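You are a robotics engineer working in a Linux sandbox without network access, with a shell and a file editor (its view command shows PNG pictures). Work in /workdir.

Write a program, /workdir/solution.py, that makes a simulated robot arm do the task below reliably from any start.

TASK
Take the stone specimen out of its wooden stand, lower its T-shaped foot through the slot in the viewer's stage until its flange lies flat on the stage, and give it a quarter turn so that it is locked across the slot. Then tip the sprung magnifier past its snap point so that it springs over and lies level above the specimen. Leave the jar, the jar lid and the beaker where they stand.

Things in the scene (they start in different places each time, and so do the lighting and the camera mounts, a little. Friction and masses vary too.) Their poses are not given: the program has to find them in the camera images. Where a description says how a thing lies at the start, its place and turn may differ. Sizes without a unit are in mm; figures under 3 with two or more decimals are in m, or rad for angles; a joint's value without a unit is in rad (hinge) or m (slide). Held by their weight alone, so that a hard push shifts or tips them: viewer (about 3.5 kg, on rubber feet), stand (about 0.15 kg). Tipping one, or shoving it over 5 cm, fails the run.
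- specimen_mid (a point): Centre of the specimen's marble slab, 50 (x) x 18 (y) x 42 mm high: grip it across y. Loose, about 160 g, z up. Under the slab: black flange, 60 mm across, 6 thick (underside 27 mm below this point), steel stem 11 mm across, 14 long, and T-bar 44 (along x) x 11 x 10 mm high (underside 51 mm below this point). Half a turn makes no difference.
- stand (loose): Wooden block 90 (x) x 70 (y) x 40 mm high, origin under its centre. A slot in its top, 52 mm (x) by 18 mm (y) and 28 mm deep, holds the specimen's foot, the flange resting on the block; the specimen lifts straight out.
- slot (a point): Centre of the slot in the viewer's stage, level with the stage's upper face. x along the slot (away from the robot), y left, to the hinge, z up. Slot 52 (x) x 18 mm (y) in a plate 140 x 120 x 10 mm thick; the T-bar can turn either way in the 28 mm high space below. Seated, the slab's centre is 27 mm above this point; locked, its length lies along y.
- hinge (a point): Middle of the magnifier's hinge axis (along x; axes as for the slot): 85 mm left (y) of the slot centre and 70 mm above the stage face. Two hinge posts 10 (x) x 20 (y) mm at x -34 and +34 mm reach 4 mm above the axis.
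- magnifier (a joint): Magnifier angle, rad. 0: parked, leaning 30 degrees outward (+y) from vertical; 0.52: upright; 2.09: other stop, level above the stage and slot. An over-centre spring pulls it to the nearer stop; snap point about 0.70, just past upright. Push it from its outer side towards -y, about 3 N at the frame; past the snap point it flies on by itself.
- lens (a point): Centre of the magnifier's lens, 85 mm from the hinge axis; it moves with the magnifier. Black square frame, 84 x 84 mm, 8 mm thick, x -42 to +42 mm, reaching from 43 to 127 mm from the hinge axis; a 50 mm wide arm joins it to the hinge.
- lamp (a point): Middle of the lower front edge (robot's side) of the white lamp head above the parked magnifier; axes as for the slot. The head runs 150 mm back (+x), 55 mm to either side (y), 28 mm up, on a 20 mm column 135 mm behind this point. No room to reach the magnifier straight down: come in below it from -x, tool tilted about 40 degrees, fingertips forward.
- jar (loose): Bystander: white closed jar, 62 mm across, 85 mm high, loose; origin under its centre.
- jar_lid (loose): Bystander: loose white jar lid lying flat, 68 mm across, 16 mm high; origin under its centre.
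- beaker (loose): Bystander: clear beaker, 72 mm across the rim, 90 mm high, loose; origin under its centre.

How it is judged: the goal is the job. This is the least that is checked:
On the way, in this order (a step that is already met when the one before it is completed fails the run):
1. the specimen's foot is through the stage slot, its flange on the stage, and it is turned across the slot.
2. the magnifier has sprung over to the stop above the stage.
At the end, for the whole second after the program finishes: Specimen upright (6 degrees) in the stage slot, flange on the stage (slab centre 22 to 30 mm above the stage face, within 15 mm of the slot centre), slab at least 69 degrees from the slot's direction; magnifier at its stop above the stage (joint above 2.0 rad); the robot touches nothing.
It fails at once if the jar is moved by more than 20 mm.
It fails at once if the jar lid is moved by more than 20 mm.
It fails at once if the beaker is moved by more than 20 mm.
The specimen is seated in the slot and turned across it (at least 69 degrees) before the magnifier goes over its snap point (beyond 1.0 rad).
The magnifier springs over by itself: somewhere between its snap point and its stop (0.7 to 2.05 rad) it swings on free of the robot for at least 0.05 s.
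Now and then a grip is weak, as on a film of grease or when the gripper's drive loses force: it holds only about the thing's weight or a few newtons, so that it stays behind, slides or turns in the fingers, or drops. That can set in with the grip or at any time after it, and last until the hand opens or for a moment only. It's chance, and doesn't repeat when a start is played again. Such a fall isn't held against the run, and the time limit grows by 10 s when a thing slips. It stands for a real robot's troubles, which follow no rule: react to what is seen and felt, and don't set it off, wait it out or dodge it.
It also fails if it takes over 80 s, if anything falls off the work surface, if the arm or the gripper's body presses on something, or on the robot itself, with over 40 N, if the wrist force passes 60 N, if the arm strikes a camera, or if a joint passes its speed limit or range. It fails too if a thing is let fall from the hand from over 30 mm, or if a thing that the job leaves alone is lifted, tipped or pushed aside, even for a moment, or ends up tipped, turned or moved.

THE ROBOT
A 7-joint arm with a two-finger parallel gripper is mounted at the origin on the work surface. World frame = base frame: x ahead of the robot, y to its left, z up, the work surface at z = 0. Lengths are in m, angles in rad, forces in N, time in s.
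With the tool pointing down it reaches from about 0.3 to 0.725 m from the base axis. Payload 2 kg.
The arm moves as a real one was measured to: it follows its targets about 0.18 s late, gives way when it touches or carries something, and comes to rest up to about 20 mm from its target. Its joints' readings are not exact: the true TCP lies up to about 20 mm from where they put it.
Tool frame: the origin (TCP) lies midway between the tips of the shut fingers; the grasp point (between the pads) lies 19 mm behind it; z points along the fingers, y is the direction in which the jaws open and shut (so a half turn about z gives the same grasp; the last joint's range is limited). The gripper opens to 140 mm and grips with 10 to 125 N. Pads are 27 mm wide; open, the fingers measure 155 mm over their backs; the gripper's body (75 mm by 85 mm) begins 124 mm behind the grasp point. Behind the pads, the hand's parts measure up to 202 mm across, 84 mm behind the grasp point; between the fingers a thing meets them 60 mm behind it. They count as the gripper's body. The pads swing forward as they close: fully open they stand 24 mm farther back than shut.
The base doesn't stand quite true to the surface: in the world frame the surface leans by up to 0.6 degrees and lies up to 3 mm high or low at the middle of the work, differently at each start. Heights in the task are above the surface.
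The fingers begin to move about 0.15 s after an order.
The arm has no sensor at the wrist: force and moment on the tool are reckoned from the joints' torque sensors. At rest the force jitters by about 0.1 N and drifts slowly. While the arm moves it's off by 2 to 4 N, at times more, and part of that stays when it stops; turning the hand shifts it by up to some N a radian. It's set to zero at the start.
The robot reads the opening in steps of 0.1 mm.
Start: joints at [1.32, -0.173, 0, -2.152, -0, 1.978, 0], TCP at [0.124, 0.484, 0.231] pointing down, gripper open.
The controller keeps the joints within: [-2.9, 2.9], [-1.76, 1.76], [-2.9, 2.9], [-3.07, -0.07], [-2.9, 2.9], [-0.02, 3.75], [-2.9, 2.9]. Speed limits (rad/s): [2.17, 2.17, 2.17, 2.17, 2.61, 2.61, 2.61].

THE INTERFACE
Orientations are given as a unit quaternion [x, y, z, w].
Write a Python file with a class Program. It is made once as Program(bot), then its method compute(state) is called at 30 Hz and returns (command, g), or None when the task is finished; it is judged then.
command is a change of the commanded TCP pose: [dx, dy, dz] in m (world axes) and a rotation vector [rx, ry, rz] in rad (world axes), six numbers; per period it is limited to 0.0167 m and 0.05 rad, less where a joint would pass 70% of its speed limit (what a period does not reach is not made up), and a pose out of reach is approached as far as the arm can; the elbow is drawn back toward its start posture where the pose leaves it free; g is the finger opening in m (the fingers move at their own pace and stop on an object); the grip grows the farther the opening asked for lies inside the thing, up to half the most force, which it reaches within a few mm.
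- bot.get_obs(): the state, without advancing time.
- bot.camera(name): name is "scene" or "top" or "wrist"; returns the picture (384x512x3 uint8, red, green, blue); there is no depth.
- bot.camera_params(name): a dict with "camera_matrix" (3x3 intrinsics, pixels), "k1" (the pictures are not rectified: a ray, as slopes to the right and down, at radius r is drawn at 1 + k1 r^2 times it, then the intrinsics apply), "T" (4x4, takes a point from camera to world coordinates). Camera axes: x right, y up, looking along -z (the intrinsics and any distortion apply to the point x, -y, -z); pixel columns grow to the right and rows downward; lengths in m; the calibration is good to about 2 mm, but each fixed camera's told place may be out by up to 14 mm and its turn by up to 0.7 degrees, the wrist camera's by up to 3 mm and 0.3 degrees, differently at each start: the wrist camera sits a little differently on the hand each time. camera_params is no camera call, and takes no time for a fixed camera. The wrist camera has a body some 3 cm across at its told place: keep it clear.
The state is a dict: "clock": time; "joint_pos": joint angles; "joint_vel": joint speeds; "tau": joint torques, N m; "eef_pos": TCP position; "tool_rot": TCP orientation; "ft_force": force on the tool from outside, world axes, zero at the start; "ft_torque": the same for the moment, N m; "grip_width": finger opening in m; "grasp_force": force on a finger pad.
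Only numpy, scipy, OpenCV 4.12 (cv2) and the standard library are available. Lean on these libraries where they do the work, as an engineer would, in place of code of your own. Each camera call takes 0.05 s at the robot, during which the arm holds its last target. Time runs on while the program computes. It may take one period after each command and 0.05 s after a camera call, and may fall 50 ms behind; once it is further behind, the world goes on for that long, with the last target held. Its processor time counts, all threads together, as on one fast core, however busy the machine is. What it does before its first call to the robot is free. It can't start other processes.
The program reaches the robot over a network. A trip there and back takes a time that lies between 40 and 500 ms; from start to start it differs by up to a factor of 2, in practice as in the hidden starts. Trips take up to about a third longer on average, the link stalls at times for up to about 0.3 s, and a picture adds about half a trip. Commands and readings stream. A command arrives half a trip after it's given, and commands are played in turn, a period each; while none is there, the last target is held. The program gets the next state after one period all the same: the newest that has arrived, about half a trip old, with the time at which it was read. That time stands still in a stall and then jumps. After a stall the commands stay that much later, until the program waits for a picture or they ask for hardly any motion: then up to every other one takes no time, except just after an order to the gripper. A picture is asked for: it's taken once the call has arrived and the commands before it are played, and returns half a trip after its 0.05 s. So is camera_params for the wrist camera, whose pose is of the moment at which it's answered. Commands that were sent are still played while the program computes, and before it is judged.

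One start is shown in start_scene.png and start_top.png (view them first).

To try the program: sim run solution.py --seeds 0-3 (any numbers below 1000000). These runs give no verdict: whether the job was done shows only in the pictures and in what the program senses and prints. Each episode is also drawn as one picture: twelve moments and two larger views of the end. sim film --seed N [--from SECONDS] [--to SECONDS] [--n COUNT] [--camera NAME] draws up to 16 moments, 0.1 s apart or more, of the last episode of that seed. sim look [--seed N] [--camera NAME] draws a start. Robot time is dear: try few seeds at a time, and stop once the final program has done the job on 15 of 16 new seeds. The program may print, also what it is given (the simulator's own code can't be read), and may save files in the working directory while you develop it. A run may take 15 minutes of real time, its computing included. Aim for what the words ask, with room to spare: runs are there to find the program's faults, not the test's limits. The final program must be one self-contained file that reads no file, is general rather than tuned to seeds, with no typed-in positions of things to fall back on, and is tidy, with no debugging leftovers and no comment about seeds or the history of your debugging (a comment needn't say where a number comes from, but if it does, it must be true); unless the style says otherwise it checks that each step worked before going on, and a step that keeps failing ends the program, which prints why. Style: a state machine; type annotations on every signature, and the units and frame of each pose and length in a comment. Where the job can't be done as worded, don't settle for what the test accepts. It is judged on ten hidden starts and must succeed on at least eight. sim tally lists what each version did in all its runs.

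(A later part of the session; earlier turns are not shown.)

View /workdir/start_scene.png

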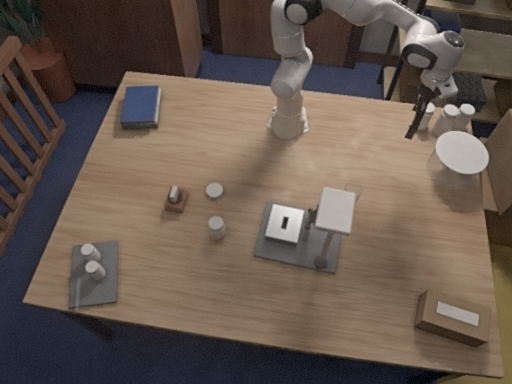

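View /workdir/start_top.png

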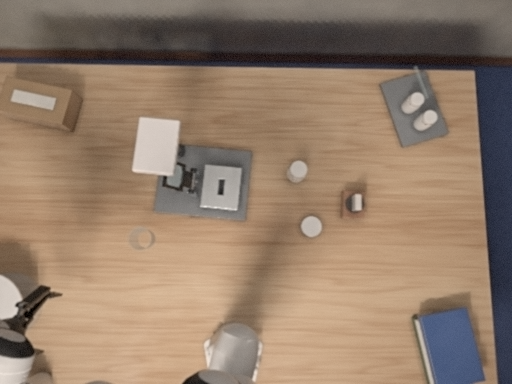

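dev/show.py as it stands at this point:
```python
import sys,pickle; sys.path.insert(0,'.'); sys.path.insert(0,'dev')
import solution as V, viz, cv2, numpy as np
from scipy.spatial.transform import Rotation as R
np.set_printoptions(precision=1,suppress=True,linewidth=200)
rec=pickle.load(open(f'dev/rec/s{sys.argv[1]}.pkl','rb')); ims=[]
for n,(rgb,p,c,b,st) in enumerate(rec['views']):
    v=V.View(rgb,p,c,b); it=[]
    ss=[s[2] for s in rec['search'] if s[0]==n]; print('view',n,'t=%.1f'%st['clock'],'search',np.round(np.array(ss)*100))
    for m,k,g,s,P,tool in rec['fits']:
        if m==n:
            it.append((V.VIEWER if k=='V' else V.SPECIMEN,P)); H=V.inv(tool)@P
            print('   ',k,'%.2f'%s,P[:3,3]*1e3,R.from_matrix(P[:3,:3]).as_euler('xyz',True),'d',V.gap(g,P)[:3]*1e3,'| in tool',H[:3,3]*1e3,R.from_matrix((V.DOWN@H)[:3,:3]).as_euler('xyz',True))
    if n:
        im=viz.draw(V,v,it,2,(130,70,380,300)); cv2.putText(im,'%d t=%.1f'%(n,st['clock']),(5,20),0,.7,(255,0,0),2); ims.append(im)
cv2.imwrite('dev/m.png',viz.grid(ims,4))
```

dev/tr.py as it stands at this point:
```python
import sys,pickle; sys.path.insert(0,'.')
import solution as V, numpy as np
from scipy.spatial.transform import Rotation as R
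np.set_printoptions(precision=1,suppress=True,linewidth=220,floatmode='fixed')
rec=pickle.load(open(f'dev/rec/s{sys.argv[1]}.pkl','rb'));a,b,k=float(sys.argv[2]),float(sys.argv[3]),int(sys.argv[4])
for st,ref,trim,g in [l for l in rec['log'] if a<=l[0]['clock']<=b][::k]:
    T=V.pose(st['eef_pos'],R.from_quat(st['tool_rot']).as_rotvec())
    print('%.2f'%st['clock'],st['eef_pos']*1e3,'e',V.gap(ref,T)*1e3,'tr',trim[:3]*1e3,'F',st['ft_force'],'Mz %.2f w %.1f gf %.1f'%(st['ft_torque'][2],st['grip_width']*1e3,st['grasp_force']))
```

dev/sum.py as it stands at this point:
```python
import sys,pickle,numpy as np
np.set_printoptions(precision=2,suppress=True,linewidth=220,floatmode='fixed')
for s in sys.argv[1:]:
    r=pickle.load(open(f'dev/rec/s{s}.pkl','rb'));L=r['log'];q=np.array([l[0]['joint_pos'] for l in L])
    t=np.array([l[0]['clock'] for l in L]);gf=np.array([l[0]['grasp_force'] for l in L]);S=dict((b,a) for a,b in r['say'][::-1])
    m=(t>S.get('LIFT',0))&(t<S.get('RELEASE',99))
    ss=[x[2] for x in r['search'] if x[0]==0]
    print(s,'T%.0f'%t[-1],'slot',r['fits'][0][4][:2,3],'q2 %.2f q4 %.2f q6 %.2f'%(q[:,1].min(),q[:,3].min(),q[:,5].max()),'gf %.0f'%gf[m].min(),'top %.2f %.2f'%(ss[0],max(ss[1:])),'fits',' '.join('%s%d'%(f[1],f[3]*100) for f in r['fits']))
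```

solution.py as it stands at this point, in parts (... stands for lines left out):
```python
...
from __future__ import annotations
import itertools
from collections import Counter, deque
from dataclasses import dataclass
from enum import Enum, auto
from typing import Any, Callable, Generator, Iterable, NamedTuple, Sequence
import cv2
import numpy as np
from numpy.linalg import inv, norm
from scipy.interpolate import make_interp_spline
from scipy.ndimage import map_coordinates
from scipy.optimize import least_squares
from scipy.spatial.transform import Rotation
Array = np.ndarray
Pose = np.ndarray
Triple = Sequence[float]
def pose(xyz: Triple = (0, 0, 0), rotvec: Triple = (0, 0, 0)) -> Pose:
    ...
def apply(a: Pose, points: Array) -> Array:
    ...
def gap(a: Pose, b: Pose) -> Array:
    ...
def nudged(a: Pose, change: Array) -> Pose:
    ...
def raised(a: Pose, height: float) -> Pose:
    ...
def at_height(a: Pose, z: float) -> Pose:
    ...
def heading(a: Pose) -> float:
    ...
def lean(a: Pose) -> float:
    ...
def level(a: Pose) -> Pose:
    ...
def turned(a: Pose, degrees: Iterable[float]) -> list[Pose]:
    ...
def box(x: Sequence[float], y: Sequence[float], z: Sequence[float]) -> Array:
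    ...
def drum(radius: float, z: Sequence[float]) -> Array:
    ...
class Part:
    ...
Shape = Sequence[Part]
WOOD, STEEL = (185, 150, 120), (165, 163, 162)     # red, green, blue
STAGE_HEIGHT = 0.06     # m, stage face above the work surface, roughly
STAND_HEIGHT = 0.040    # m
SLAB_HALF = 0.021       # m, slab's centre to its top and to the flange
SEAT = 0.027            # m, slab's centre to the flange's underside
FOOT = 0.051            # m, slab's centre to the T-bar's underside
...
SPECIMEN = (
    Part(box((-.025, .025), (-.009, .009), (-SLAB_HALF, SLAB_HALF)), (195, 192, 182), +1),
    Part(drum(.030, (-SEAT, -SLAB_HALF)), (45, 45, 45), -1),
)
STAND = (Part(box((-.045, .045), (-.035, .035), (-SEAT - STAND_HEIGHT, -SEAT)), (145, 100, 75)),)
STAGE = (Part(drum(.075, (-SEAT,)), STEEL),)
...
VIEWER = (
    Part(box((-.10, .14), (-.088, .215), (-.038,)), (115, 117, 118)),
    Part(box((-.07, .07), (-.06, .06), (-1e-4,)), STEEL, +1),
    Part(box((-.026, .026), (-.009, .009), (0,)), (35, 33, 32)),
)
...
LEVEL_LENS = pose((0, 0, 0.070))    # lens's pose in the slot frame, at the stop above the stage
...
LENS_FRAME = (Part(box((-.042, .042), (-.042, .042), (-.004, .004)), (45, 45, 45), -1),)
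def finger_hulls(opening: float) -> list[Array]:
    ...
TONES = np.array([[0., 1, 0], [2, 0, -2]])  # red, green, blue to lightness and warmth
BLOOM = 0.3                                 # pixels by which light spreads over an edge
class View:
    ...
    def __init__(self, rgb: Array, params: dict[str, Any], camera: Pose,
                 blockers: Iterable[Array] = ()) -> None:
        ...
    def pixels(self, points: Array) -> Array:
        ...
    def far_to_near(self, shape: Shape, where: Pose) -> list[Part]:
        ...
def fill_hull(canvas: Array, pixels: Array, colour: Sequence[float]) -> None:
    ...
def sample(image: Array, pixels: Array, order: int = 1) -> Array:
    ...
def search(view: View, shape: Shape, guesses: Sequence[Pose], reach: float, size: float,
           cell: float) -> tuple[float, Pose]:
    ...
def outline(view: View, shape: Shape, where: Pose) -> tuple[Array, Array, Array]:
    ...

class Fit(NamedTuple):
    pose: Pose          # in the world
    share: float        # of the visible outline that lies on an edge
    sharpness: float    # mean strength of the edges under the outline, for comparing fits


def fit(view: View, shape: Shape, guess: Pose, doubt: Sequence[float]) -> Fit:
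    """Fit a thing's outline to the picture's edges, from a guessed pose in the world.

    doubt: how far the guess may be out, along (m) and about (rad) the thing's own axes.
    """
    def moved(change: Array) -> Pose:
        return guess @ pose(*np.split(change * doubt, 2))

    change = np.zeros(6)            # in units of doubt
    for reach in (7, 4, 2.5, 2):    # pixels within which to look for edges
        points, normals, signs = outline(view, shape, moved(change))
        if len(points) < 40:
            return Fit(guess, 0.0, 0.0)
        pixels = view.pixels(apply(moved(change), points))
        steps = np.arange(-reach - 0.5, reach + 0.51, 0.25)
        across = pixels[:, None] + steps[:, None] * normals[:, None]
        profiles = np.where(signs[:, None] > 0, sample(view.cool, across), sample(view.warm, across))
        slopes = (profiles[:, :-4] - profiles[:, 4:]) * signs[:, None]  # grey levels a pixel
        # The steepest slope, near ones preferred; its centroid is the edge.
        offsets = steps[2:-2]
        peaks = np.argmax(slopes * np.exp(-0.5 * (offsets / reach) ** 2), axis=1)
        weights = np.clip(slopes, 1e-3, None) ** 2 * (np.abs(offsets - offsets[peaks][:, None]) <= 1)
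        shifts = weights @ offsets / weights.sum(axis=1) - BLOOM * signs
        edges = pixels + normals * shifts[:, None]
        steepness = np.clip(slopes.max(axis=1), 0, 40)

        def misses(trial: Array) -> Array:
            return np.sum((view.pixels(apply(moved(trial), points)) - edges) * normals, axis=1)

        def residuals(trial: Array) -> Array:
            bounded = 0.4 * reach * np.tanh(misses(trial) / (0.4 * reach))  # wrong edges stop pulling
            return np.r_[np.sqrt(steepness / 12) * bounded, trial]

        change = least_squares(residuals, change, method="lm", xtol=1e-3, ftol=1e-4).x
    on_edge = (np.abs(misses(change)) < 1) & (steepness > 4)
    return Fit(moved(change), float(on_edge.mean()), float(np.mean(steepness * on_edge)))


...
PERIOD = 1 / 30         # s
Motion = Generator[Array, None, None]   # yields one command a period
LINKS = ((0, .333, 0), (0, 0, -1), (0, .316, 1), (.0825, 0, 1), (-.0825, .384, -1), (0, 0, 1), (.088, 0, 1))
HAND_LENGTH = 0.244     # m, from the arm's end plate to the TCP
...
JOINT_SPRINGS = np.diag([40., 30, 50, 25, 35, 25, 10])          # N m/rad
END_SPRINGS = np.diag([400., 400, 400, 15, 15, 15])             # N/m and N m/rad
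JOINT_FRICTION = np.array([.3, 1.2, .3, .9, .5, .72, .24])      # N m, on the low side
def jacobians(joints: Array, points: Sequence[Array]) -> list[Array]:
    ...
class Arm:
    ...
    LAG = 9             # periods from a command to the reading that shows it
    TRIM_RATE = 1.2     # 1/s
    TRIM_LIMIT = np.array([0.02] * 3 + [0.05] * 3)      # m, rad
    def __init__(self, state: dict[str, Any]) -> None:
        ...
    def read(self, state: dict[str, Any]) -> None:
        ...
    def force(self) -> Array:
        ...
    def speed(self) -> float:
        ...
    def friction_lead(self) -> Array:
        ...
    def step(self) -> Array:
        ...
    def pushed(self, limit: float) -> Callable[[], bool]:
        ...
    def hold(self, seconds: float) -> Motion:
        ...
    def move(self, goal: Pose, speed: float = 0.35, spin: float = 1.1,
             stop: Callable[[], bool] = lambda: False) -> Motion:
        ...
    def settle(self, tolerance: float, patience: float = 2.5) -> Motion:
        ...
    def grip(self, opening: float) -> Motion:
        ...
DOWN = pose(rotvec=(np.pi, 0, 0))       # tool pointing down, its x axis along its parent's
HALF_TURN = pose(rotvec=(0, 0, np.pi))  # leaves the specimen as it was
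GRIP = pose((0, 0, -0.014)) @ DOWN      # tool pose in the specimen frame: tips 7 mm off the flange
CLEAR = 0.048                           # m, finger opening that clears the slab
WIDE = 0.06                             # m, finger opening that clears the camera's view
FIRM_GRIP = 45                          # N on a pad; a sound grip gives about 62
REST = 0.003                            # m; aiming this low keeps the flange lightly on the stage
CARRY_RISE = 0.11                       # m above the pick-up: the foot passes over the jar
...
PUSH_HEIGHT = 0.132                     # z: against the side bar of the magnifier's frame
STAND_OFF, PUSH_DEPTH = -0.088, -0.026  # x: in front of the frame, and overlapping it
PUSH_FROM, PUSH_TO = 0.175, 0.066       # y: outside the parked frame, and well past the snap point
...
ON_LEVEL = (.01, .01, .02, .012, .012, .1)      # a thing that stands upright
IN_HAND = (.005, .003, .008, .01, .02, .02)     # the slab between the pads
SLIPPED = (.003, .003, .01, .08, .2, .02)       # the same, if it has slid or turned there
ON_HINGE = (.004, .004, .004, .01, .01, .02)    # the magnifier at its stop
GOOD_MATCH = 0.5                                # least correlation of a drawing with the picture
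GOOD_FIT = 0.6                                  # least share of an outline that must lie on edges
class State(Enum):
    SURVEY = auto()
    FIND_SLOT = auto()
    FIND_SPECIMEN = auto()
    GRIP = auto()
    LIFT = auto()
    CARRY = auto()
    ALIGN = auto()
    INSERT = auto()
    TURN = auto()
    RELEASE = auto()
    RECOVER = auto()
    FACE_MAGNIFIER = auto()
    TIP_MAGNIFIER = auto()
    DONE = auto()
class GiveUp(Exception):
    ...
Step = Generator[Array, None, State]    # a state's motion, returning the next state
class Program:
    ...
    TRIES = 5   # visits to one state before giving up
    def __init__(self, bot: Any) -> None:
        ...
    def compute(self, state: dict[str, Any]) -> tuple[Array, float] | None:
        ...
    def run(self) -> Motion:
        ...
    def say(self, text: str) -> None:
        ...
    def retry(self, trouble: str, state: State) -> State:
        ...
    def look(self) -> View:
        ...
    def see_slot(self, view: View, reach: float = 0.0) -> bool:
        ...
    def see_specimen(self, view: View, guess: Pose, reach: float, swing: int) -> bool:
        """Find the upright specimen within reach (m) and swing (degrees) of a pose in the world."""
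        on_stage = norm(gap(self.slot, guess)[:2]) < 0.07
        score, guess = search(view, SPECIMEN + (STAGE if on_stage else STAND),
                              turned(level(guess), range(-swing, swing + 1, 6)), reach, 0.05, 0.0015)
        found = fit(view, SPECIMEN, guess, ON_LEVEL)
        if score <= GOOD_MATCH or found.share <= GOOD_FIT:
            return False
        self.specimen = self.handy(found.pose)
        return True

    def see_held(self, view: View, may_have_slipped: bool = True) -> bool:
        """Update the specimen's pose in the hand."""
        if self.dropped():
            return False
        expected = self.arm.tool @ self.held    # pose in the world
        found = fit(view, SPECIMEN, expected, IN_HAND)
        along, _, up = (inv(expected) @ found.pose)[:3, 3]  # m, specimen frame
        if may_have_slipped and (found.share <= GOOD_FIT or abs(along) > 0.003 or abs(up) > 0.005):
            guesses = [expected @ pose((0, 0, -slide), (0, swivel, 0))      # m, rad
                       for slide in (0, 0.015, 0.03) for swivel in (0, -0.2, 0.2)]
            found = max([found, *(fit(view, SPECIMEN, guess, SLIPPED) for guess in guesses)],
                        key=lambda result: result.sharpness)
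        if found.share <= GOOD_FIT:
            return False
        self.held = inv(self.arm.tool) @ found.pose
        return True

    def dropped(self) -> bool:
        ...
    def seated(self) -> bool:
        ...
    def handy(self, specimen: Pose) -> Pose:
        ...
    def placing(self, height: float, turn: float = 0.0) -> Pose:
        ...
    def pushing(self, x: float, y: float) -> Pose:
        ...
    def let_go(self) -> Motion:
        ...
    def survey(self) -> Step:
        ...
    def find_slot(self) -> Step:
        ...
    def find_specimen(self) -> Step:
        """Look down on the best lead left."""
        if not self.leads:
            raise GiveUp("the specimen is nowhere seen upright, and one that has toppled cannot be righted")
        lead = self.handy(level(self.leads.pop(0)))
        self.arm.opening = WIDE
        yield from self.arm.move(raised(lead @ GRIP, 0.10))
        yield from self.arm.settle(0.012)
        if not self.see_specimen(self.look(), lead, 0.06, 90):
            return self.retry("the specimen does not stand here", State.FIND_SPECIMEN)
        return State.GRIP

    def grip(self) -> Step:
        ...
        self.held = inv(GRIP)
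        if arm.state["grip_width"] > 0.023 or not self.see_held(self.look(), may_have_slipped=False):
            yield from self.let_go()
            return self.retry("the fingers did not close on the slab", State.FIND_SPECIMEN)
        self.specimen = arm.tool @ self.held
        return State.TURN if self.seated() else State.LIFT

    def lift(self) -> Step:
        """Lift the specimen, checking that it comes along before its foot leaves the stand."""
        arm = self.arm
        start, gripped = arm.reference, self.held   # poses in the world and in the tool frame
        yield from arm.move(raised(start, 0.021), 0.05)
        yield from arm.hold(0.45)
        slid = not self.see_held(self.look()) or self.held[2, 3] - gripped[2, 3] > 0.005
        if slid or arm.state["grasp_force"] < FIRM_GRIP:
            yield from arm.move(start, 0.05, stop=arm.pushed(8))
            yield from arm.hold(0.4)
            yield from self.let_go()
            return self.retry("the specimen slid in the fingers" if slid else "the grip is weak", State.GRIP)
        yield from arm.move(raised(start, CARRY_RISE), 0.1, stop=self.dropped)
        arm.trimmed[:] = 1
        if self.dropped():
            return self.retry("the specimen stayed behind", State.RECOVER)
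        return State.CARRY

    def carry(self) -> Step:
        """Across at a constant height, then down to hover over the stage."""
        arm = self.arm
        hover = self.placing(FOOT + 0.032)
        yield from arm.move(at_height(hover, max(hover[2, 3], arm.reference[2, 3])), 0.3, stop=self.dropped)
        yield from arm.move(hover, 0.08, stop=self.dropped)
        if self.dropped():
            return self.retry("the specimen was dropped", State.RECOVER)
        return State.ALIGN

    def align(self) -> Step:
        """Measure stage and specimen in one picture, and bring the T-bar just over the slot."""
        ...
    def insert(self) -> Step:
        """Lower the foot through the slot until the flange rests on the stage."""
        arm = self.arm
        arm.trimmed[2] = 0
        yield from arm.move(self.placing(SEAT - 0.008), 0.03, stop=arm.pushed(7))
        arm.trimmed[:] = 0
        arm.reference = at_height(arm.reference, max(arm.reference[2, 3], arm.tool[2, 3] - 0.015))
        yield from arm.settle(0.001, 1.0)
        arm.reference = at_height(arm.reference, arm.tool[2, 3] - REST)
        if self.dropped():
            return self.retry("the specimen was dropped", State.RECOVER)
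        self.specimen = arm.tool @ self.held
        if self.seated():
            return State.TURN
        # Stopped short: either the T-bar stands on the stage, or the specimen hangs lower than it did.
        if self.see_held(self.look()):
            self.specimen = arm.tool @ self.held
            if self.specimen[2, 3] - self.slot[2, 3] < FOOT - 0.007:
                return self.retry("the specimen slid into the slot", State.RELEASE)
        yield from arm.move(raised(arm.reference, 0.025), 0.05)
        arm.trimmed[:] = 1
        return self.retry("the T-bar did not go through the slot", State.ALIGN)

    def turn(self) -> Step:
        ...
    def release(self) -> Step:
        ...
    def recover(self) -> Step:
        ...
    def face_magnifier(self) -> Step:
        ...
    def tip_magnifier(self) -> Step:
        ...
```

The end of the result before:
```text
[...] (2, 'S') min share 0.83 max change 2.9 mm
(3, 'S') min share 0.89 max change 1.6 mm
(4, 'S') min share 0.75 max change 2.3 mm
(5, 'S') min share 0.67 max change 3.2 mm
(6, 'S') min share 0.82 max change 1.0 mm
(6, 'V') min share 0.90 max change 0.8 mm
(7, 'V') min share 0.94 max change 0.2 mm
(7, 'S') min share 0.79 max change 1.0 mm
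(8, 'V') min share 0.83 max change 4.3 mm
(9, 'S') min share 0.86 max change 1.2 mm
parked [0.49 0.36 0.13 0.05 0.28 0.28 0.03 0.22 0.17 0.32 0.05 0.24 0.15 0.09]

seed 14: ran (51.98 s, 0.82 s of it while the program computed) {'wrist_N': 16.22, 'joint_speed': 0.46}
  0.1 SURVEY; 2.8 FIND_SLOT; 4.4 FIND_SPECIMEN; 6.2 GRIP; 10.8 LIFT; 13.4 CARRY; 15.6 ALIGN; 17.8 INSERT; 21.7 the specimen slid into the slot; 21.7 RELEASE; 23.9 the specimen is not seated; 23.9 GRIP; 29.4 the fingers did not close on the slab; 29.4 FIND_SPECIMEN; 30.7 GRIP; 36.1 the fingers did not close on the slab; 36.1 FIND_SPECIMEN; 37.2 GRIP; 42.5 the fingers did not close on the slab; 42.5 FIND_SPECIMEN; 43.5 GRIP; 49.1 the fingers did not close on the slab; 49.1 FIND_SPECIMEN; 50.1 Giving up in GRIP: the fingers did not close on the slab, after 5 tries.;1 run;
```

```bash
cd /workdir; cp dev/rec/s14.pkl dev/rec/slid14b.pkl; python3 dev/show.py 14 | tail -42 | cut -c1-170; python3 dev/tr.py 14 19 30 9
```

View /workdir/dev/m.png

```text
    S 0.83 [ 452.4 -313.3   94.8] [-1.3 -1.1  8.1] d [ 0.2 -0.   0. ] | in tool [  0.9   0.7 -18.1] [-0.3 -0.9 -0.6]
view 6 t=16.3 search []
    S 0.90 [565.2 -71.7 140.1] [-0.5 -0.   8.5] d [ 0.1  0.2 -0.3] | in tool [  1.1   0.5 -17.8] [-0.4 -1.1 -0.5]
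    V 1.00 [565.1 -73.4  59.3] [-0.  -0.7  8.3] d [ 1.2 -0.9  1. ] | in tool [ 2.3  2.  63.1] [ 0.1 -1.8 -0.8]
view 7 t=21.7 search []
    S 0.69 [562.8 -73.6  95.6] [-0.1 -0.9  7.1] d [ -2.1   0.  -34. ] | in tool [-0.9  0.3 16.3] [-0.3 -1.1 -1.6]
    S 0.68 [563.  -73.6  95.4] [-0.  -0.6  7.1] d [ -2.    0.  -34.2] | in tool [-0.7  0.3 16.5] [-0.2 -0.9 -1.7]
    S 0.58 [568.1 -70.6 113.5] [-10.7  17.6   4.2] d [  3.1   3.  -16.2] | in tool [ 4.7 -1.9 -1.6] [-10.9  17.4  -4.6]
    S 0.70 [561.7 -73.7  95.5] [-0.1 -3.3  7.1] d [ -3.3  -0.1 -34.2] | in tool [-2.   0.2 16.4] [-0.3 -3.6 -1.6]
    S 0.70 [562.1 -73.7  95.2] [-0.1 -2.7  7. ] d [ -3.1  -0.1 -19.5] | in tool [-1.6  0.3 16.7] [-0.3 -3.  -1.7]
    S 0.66 [562.2 -73.7  95.1] [-0.2 -2.7  7.3] d [ -3.1  -0.  -19.5] | in tool [-1.6  0.2 16.8] [-0.4 -2.9 -1.5]
    S 0.66 [562.7 -73.6  95.3] [ 0.  -1.3  6.9] d [ -2.5  -0.  -19.4] | in tool [-1.   0.3 16.6] [-0.2 -1.6 -1.8]
    S 0.68 [562.1 -73.7  95. ] [-0.1 -2.8  7. ] d [-3.4 -0.1 -4.6] | in tool [-1.6  0.3 16.9] [-0.3 -3.  -1.8]
    S 0.68 [562.2 -73.7  95. ] [-0.2 -2.6  7.2] d [-3.3 -0.  -4.6] | in tool [-1.5  0.3 16.9] [-0.4 -2.8 -1.5]
    S 0.68 [564.1 -73.5  95.3] [-0.   2.   6.8] d [-1.3  0.2 -4.3] | in tool [ 0.4  0.4 16.6] [-0.2  1.7 -1.9]
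view 8 t=23.9 search [55. 69.]
    V 1.00 [563.3 -74.6  54. ] [-0.6  0.5  8.2] d [ 0.1  8.8 -5.3] | in tool [  3.1   2.7 135.6] [-0.9 -0.1 -0.4]
    S 0.68 [561.8 -75.2  94.4] [-0.6 -0.1  4.5] d [ 1.6  0.1 -1.1] | in tool [ 1.1  2.8 95.2] [-0.9 -0.8 -4.2]
view 9 t=25.3 search [64.]
    S 0.62 [563.1 -73.4  99.2] [-0.8 -0.2  4.7] d [-0.3  0.2  4.8] | in tool [ 0.3 -0.4 30.5] [-0.8 -0.2 -0.5]
view 10 t=27.9 search []
    S 0.59 [563.7 -72.4  96.8] [-0.6 -0.3  5.1] d [ 0.4  0.1 -2. ] | in tool [  0.4  -0.1 -12. ] [ 0.1 -0.1  0.2]
view 11 t=30.7 search [66.]
    S 0.71 [563.5 -74.6  95. ] [-1.5  0.   5.9] d [1.7 0.6 0.6] | in tool [ 1.5 -1.7 86.5] [-1.2  0.1  2. ]
view 12 t=32.1 search [61.]
    S 0.64 [563.9 -73.3  98.1] [-1.6 -0.2  5.6] d [ 0.4 -0.3  3.1] | in tool [-0.6 -2.5 32.8] [-0.4 -0.2 -0.1]
view 13 t=34.6 search []
    S 0.58 [563.4 -72.   96.3] [-1.5 -0.9  6.1] d [-0.5 -0.6 -3.1] | in tool [ -0.6   0.4 -10.9] [-0.  -0.7  0.2]
view 14 t=37.2 search [66.]
    S 0.70 [563.4 -74.6  95. ] [-1.4 -0.1  5.7] d [ 1.4 -0.   0. ] | in tool [-1.3 -0.2 87.6] [-1.   0.1  0. ]
view 15 t=38.5 search [61.]
    S 0.67 [563.5 -73.   98.4] [-1.6 -0.1  6.7] d [0.  0.1 3.3] | in tool [-0.5 -3.9 31.8] [-0.5 -0.1  0.6]
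view 16 t=41.0 search []
    S 0.57 [563.7 -72.1  96.7] [-1.6 -0.8  7.2] d [ 0.2 -0.3 -2.4] | in tool [  0.2   0.2 -11.6] [-0.  -0.6  0.4]
view 17 t=43.5 search [65.]
    S 0.71 [563.4 -74.7  95.1] [-1.8 -0.   6.6] d [ 1.5 -0.1  0.1] | in tool [-1.9  0.6 86.8] [-1.3  0.1  1.2]
view 18 t=45.0 search [61.]
    S 0.63 [563.4 -73.1  98.3] [-1.8 -0.1  6.7] d [1.5 0.1 3.2] | in tool [-1.5 -3.8 34.7] [-0.3  0.2 -0. ]
view 19 t=47.6 search []
    S 0.58 [563.5 -71.1  96.9] [-1.7 -0.7  7.3] d [ 0.4 -0.3 -2. ] | in tool [  0.3   0.3 -12. ] [-0.  -0.6  0.4]
view 20 t=50.1 search [65.]
    S 0.71 [563.6 -74.   95. ] [-1.5 -0.   6.7] d [ 1.7  0.7 -0.1] | in tool [-1.3 -0.3 87.1] [-1.1  0.1  0.5]
19.02 [563.6 -73.6 112.7] e [ 0.5 -0.6  2.2 -3.5 -4.0 -0.9] tr [-0.3  1.4  6.8] F [ 0.2 -0.8 -1.9] Mz -0.04 w 18.6 gf 0.1
19.31 [563.7 -73.3 112.7] e [ 0.6 -0.3  2.1 -1.5 -4.2 -1.3] tr [-0.5  1.6  6.0] F [ 0.7  0.4 -1.6] Mz -0.10 w 21.9 gf 0.0
19.61 [563.7 -73.2 112.6] e [ 0.6 -0.1  2.1 -1.8 -4.0 -0.9] tr [-0.7  1.6  5.3] F [ 0.9  0.6 -1.3] Mz -0.10 w 21.9 gf 0.0
19.93 [564.0 -73.2 112.7] e [ 0.8 -0.1  2.1 -2.3 -4.0 -0.8] tr [-0.9  1.7  4.6] F [-0.8  0.7  0.3] Mz -0.05 w 13.7 gf 62.4
20.22 [563.9 -73.2 112.6] e [ 0.8 -0.2  5.3 -1.9 -4.0 -0.4] tr [-1.2  1.7  4.3] F [-0.7  0.6  0.5] Mz -0.05 w 13.7 gf 62.4
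20.31 [563.9 -73.2 112.6] e [ 0.7 -0.2 14.2 -1.5 -4.1 -0.4] tr [-1.5  1.8  4.3] F [-1.0  0.6  0.5] Mz -0.02 w 13.7 gf 62.4
20.82 [563.8 -73.3 112.3] e [ 0.5 -0.2 22.8 -1.3 -3.5 -0.3] tr [-1.8  1.9  4.3] F [-1.7  0.9  5.1] Mz -0.01 w 13.7 gf 62.8
21.12 [563.6 -73.3 112.0] e [ 0.3 -0.2 14.9 -1.6 -2.9 -0.1] tr [-1.9  1.9  4.3] F [-1.9  1.1  9.7] Mz -0.03 w 13.7 gf 63.2
21.93 [563.7 -73.2 111.9] e [-0.0 -0.0 -0.0  0.1 -0.0 -0.1] tr [-1.9  1.9  4.3] F [-2.7  1.2 12.1] Mz -0.04 w 13.7 gf 63.4
22.23 [564.0 -73.3 112.5] e [ 0.3 -0.0  0.6 -0.3 -1.0 -0.0] tr [-1.9  1.9  4.3] F [ 0.0  0.5 -1.5] Mz -0.03 w 44.3 gf 0.0
22.53 [564.0 -73.5 112.5] e [ 0.2 -0.3  0.3 -0.6 -1.0 -0.4] tr [-1.9  1.9  4.3] F [-0.1  0.4 -1.1] Mz -0.01 w 48.0 gf 0.0
22.83 [563.9 -73.5 112.5] e [  0.1  -0.2 -29.4  -0.7  -0.5  -0.3] tr [-1.9  1.9  4.3] F [ 0.4  0.6 -1.0] Mz -0.05 w 48.0 gf 0.0
23.13 [562.6 -73.6 135.3] e [ -1.1  -0.4 -47.1   0.5  13.5  -0.7] tr [-1.9  1.9  4.3] F [ 0.2  1.4 -1.7] Mz -0.07 w 48.0 gf 0.0
23.43 [563.3 -73.2 182.8] e [-0.4  0.0 -4.1  1.4  6.6 -1.9] tr [-1.9  1.9  4.3] F [-0.9  0.9 -0.9] Mz 0.04 w 48.0 gf 0.0
23.73 [562.9 -73.0 192.2] e [-0.8  0.2  5.3  0.5  2.5 -1.4] tr [-1.6  1.9  3.0] F [ 0.6  0.9 -1.0] Mz -0.09 w 60.0 gf 0.0
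24.30 [561.8 -73.0 186.3] e [-1.1  1.1 25.1  7.9 13.5 32.0] tr [-1.1  1.8  3.0] F [-0.0  1.1 -0.6] Mz -0.05 w 50.2 gf 0.0
24.59 [563.7 -73.9 168.7] e [ 1.9  1.4 38.0 13.0  3.7 58.8] tr [-1.1  1.8  3.0] F [-0.4  0.8  0.8] Mz 0.00 w 48.0 gf 0.0
24.90 [561.7 -73.1 127.4] e [-0.1  2.2 -3.0 12.9  9.4 20.6] tr [-1.1  1.7  3.1] F [-0.6  1.7 -0.2] Mz -0.01 w 48.0 gf 0.0
25.38 [562.8 -73.9 130.7] e [ 0.9  1.4  1.1  8.9  1.1 13.0] tr [-1.1  0.9  4.3] F [-1.7  1.3 -1.4] Mz 0.09 w 48.0 gf 0.0
25.70 [561.7 -73.8 131.5] e [-0.5  0.9 16.1  9.0  1.3 10.3] tr [-1.3  0.4  3.9] F [-1.5  1.5 -2.0] Mz 0.08 w 48.0 gf 0.0
26.00 [561.0 -73.9 123.4] e [-1.7  0.3 23.2  6.8  0.3  5.4] tr [-1.3  0.4  3.9] F [-0.7  1.3 -0.1] Mz 0.01 w 48.0 gf 0.0
26.30 [561.9 -73.3 105.0] e [-1.2  0.4 19.0  6.2  2.5  4.2] tr [-1.3  0.4  3.9] F [ 1.2  0.8 -0.2] Mz -0.13 w 48.0 gf 0.0
26.60 [562.4 -72.8  89.9] e [-0.7  0.8  4.7  5.1  2.0  5.3] tr [-1.1  0.2  2.7] F [1.3 0.9 0.4] Mz -0.15 w 48.0 gf 0.0
26.90 [562.4 -72.8  83.1] e [-0.8  0.8 -2.1  4.2  3.1  5.0] tr [-0.8 -0.1  2.8] F [-0.6  0.5  0.0] Mz 0.04 w 48.0 gf 0.0
27.20 [562.5 -73.1  83.2] e [-0.6  0.6 -2.0  3.1  2.7  3.4] tr [-0.7 -0.2  3.0] F [-0.7  0.2 -0.3] Mz 0.05 w 48.0 gf 0.0
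27.49 [563.2 -72.9  84.6] e [ 0.0  0.7 -0.6  2.5  0.2  2.9] tr [-0.7 -0.2  3.0] F [-0.9  1.4 -0.4] Mz -0.07 w 16.0 gf 63.4
28.04 [563.3 -72.7  84.9] e [-0.0 -0.0 -0.0 -0.0  0.0  0.0] tr [-0.7 -0.2  3.0] F [-0.3  1.1 -1.1] Mz -0.03 w 16.0 gf 63.4
28.33 [563.3 -72.7  84.9] e [ 0.0  0.0 -0.0 -0.0  0.0  0.1] tr [-0.7 -0.2  3.0] F [0.1 0.9 0.2] Mz -0.03 w 47.3 gf 0.0
28.64 [563.3 -72.7  84.9] e [ 0.0  0.0 -1.0 -0.0  0.0  0.1] tr [-0.7 -0.2  3.0] F [0.3 0.9 0.1] Mz -0.06 w 48.0 gf 0.0
28.83 [563.3 -72.7  84.9] e [  0.0   0.0 -35.0  -0.0   0.0   0.1] tr [-0.7 -0.2  3.0] F [ 0.4  0.9 -0.5] Mz -0.07 w 48.0 gf 0.0
29.24 [564.5 -72.9  94.9] e [  1.2  -0.2 -62.5  -1.0  -4.9  -0.1] tr [-0.7 -0.2  3.0] F [-0.0  0.5 -0.9] Mz -0.02 w 48.0 gf 0.0
29.54 [564.2 -73.5 126.7] e [  1.6   0.5 -43.4  -7.5   0.2   2.4] tr [-0.7 -0.2  3.0] F [-0.2  0.7 -0.2] Mz -0.00 w 48.0 gf 0.0
29.84 [564.7 -74.0 163.1] e [  2.9   1.2 -17.3 -16.0 -11.5   4.9] tr [-0.7 -0.2  3.0] F [-0.4  1.2 -0.3] Mz -0.01 w 48.9 gf 0.0
```

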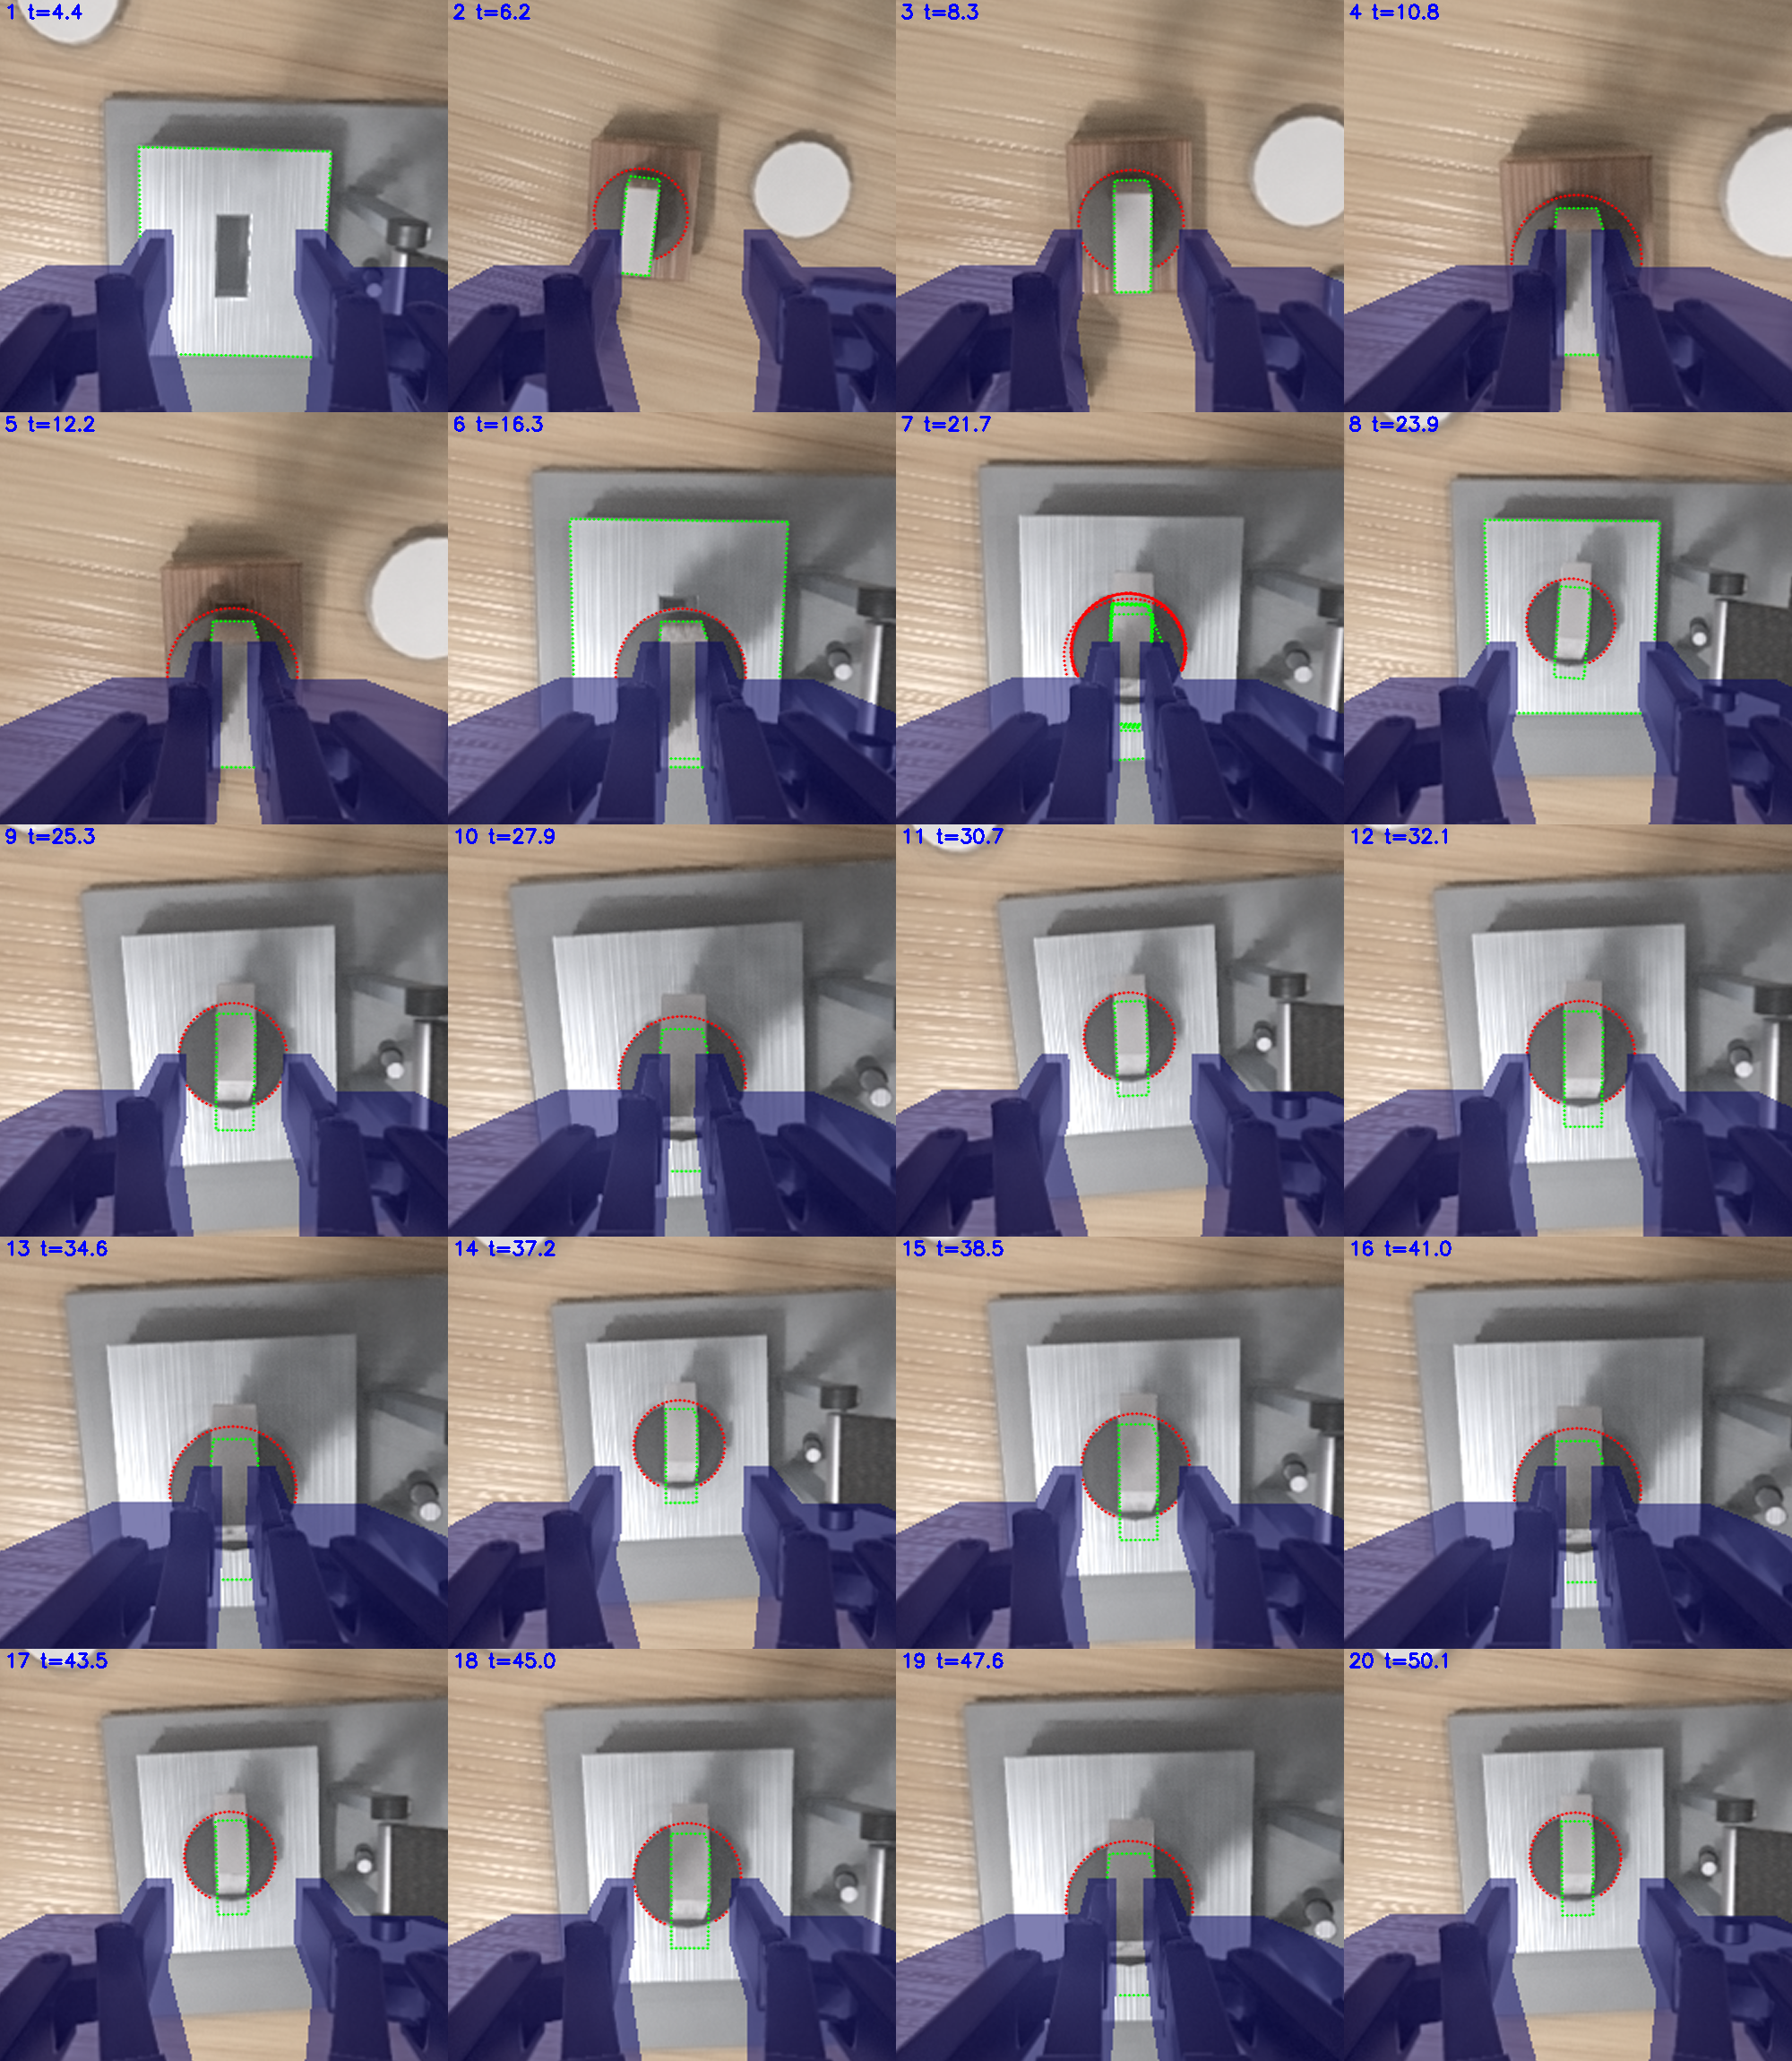

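```bash
cd /workdir; python3 - <<'E'
s=open('dev/job.py').read()
s=s.replace('''        """Find the upright specimen within reach (m) and swing (degrees) of a pose in the world."""''','''        """Find the specimen, foot down, within reach (m) and swing (degrees) of a pose in the world."""''')
s=s.replace('''        found = fit(view, SPECIMEN, guess, ON_LEVEL)
        if score <=''','''        found = fit(view, SPECIMEN, guess, ON_LEVEL)
        if found.share < 0.85:      # after a fall it may lean, with its foot caught in a slot
            flange = pose((0, 0, -SEAT))    # pose in the specimen frame
            guesses = [found.pose @ flange @ pose(rotvec=tilt) @ inv(flange)
                       for tilt in ((0.3, 0, 0), (-0.3, 0, 0), (0, 0.4, 0), (0, -0.4, 0))]
            leaning = sharpest(fit(view, SPECIMEN, start, LEANING) for start in guesses)
            if leaning.sharpness > 1.15 * found.sharpness and leaning.share > found.share:
                found = leaning
        if score <=''')
s=s.replace('''            found = max([found, *(fit(view, SPECIMEN, guess, SLIPPED) for guess in guesses)],
                        key=lambda result: result.sharpness)
''','''            found = sharpest([found, *(fit(view, SPECIMEN, guess, SLIPPED) for guess in guesses)])
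''')
s=s.replace("IN_HAND = ","LEANING = (.01, .01, .02, .15, .15, .1)         # a thing that does not\nIN_HAND = ")
s=s.replace("stop=arm.pushed(7)","stop=arm.pushed(9)")
a=s.index("    def lift(self"); b=s.index("    def carry(self")
s=s[:a]+'''    def lift(self) -> Step:
        """Lift the specimen, checking that it comes along before its foot leaves the stand."""
        arm = self.arm
        start, gripped = arm.reference, self.held   # poses in the world and in the tool frame
        caught = arm.pushed(15)
        yield from arm.move(raised(start, 0.021), 0.05)
        yield from arm.hold(0.45)
        if not self.see_held(self.look()) or self.held[2, 3] - gripped[2, 3] > 0.005:
            trouble = "the specimen slid in the fingers"
        elif arm.state["grasp_force"] < FIRM_GRIP:
            trouble = "the grip is weak"
        else:
            yield from arm.move(raised(start, CARRY_RISE), 0.1, stop=lambda: self.dropped() or caught())
            if self.dropped():
                return self.retry("the specimen stayed behind", State.RECOVER)
            if not caught():
                arm.trimmed[:] = 1
                return State.CARRY
            trouble = "the foot is caught"
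        yield from arm.move(start, 0.05)
        yield from arm.hold(0.4)
        yield from self.let_go()
        return self.retry(trouble, State.GRIP)

'''+s[b:]
s=s.replace("the specimen is nowhere seen upright, and one that has toppled cannot be righted","the specimen is nowhere seen standing; if it has toppled, it cannot be righted")
open('dev/job.py','w').write(s)
s=open('dev/vision.py').read()
s=s.replace("def fit(view",'''def sharpest(fits: Iterable[Fit]) -> Fit:
    return max(fits, key=lambda result: result.sharpness)


def fit(view''')
open('dev/vision.py','w').write(s)
E
cat dev/vision.py dev/motion.py dev/job.py > solution.py
cat > dev/a14.py <<'E'
import sys,pickle,time; sys.path.insert(0,'.'); sys.path.insert(0,'dev')
import solution as V, cv2, numpy as np, types, viz
from scipy.spatial.transform import Rotation as R
cv2.setNumThreads(1)
np.set_printoptions(precision=1,suppress=True,linewidth=220)
log=[];f0=V.fit
def fit(*a): r=f0(*a);log.append(r);return r
V.fit=fit
def go(r,n,force=False):
    P=V.Program.__new__(V.Program);P.slot=r['fits'][0][4];g=[f for f in r['fits'] if f[0]==n and f[1]=='S'][0][4];v=V.View(*r['views'][n][:4]);log.clear()
    ok=P.see_specimen(v,g,.025,90);return ok,P.specimen if ok else g,v
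r=pickle.load(open('dev/rec/slid14b.pkl','rb'));ims=[]
for n in(8,9,11,12):
    ok,S,v=go(r,n);print(n,ok,S[:3,3]*1e3,R.from_matrix(S[:3,:3]).as_euler('xyz',True),['%.2f/%.0f'%(l.share,l.sharpness) for l in log]);ims.append(viz.draw(V,v,[(V.SPECIMEN,S)],4,(200,130,320,260)))
cv2.imwrite('dev/m.png',np.hstack(ims))
for s in [2,3,4,5,6,7,10,11,12,13,15,16,17,18,19]:
    r=pickle.load(open(f'dev/rec/s{s}.pkl','rb'))
    for n in(2,3,7) if s!=15 else (2,3):
        ok,S,v=go(r,n)
        if len(log)>1 or not ok: print(s,n,ok,'lean %.1f'%np.degrees(V.lean(S)),['%.2f/%.1f'%(l.share,l.sharpness) for l in log])
    if s!=15:
        S=dict((b,a) for a,b in r['say']);F=np.array([l[0]['ft_force'] for l in r['log'] if S['INSERT']<=l[0]['clock']<S['INSERT']+1.2]);print('   dF insert %.1f'%V.norm(F-F[0],axis=1).max(),end='')
E
python3 dev/a14.py
```

View /workdir/dev/m.png

```text
8 True [550.7 -76.1  90.6] [ -0.9 -27.8   4.9] ['0.68/24', '0.69/24', '0.69/21', '0.65/23', '0.97/33']
9 True [551.7 -74.4  94.2] [ -1.1 -28.7   4.8] ['0.62/20', '0.55/16', '0.44/13', '0.60/18', '0.92/29']
11 True [551.7 -75.8  91.7] [ -1.8 -28.5   6.6] ['0.71/24', '0.95/33', '0.50/16', '0.67/23', '0.95/33']
12 True [552.3 -74.6  94. ] [ -2.  -28.7   6.5] ['0.65/22', '0.28/10', '0.50/16', '0.63/21', '0.93/30']
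2 7 True lean 0.7 ['0.79/28.9', '0.79/28.8', '0.64/20.8', '0.78/28.7', '0.68/24.8']
   dF insert 3.3   dF insert 2.5   dF insert 3.3   dF insert 3.0   dF insert 2.2   dF insert 3.2   dF insert 2.3   dF insert 2.5   dF insert 2.413 7 True lean 0.9 ['0.85/31.1', '0.82/30.3', '0.82/30.2', '0.81/29.6', '0.79/28.2']
   dF insert 2.115 2 True lean 2.1 ['0.77/23.7', '0.71/18.2', '0.54/13.9', '0.50/17.9', '0.68/16.4']
   dF insert 2.9   dF insert 3.7   dF insert 1.819 2 True lean 1.0 ['0.83/25.1', '0.75/20.7', '0.66/20.2', '0.87/26.1', '0.70/19.9']
   dF insert 2.9
```

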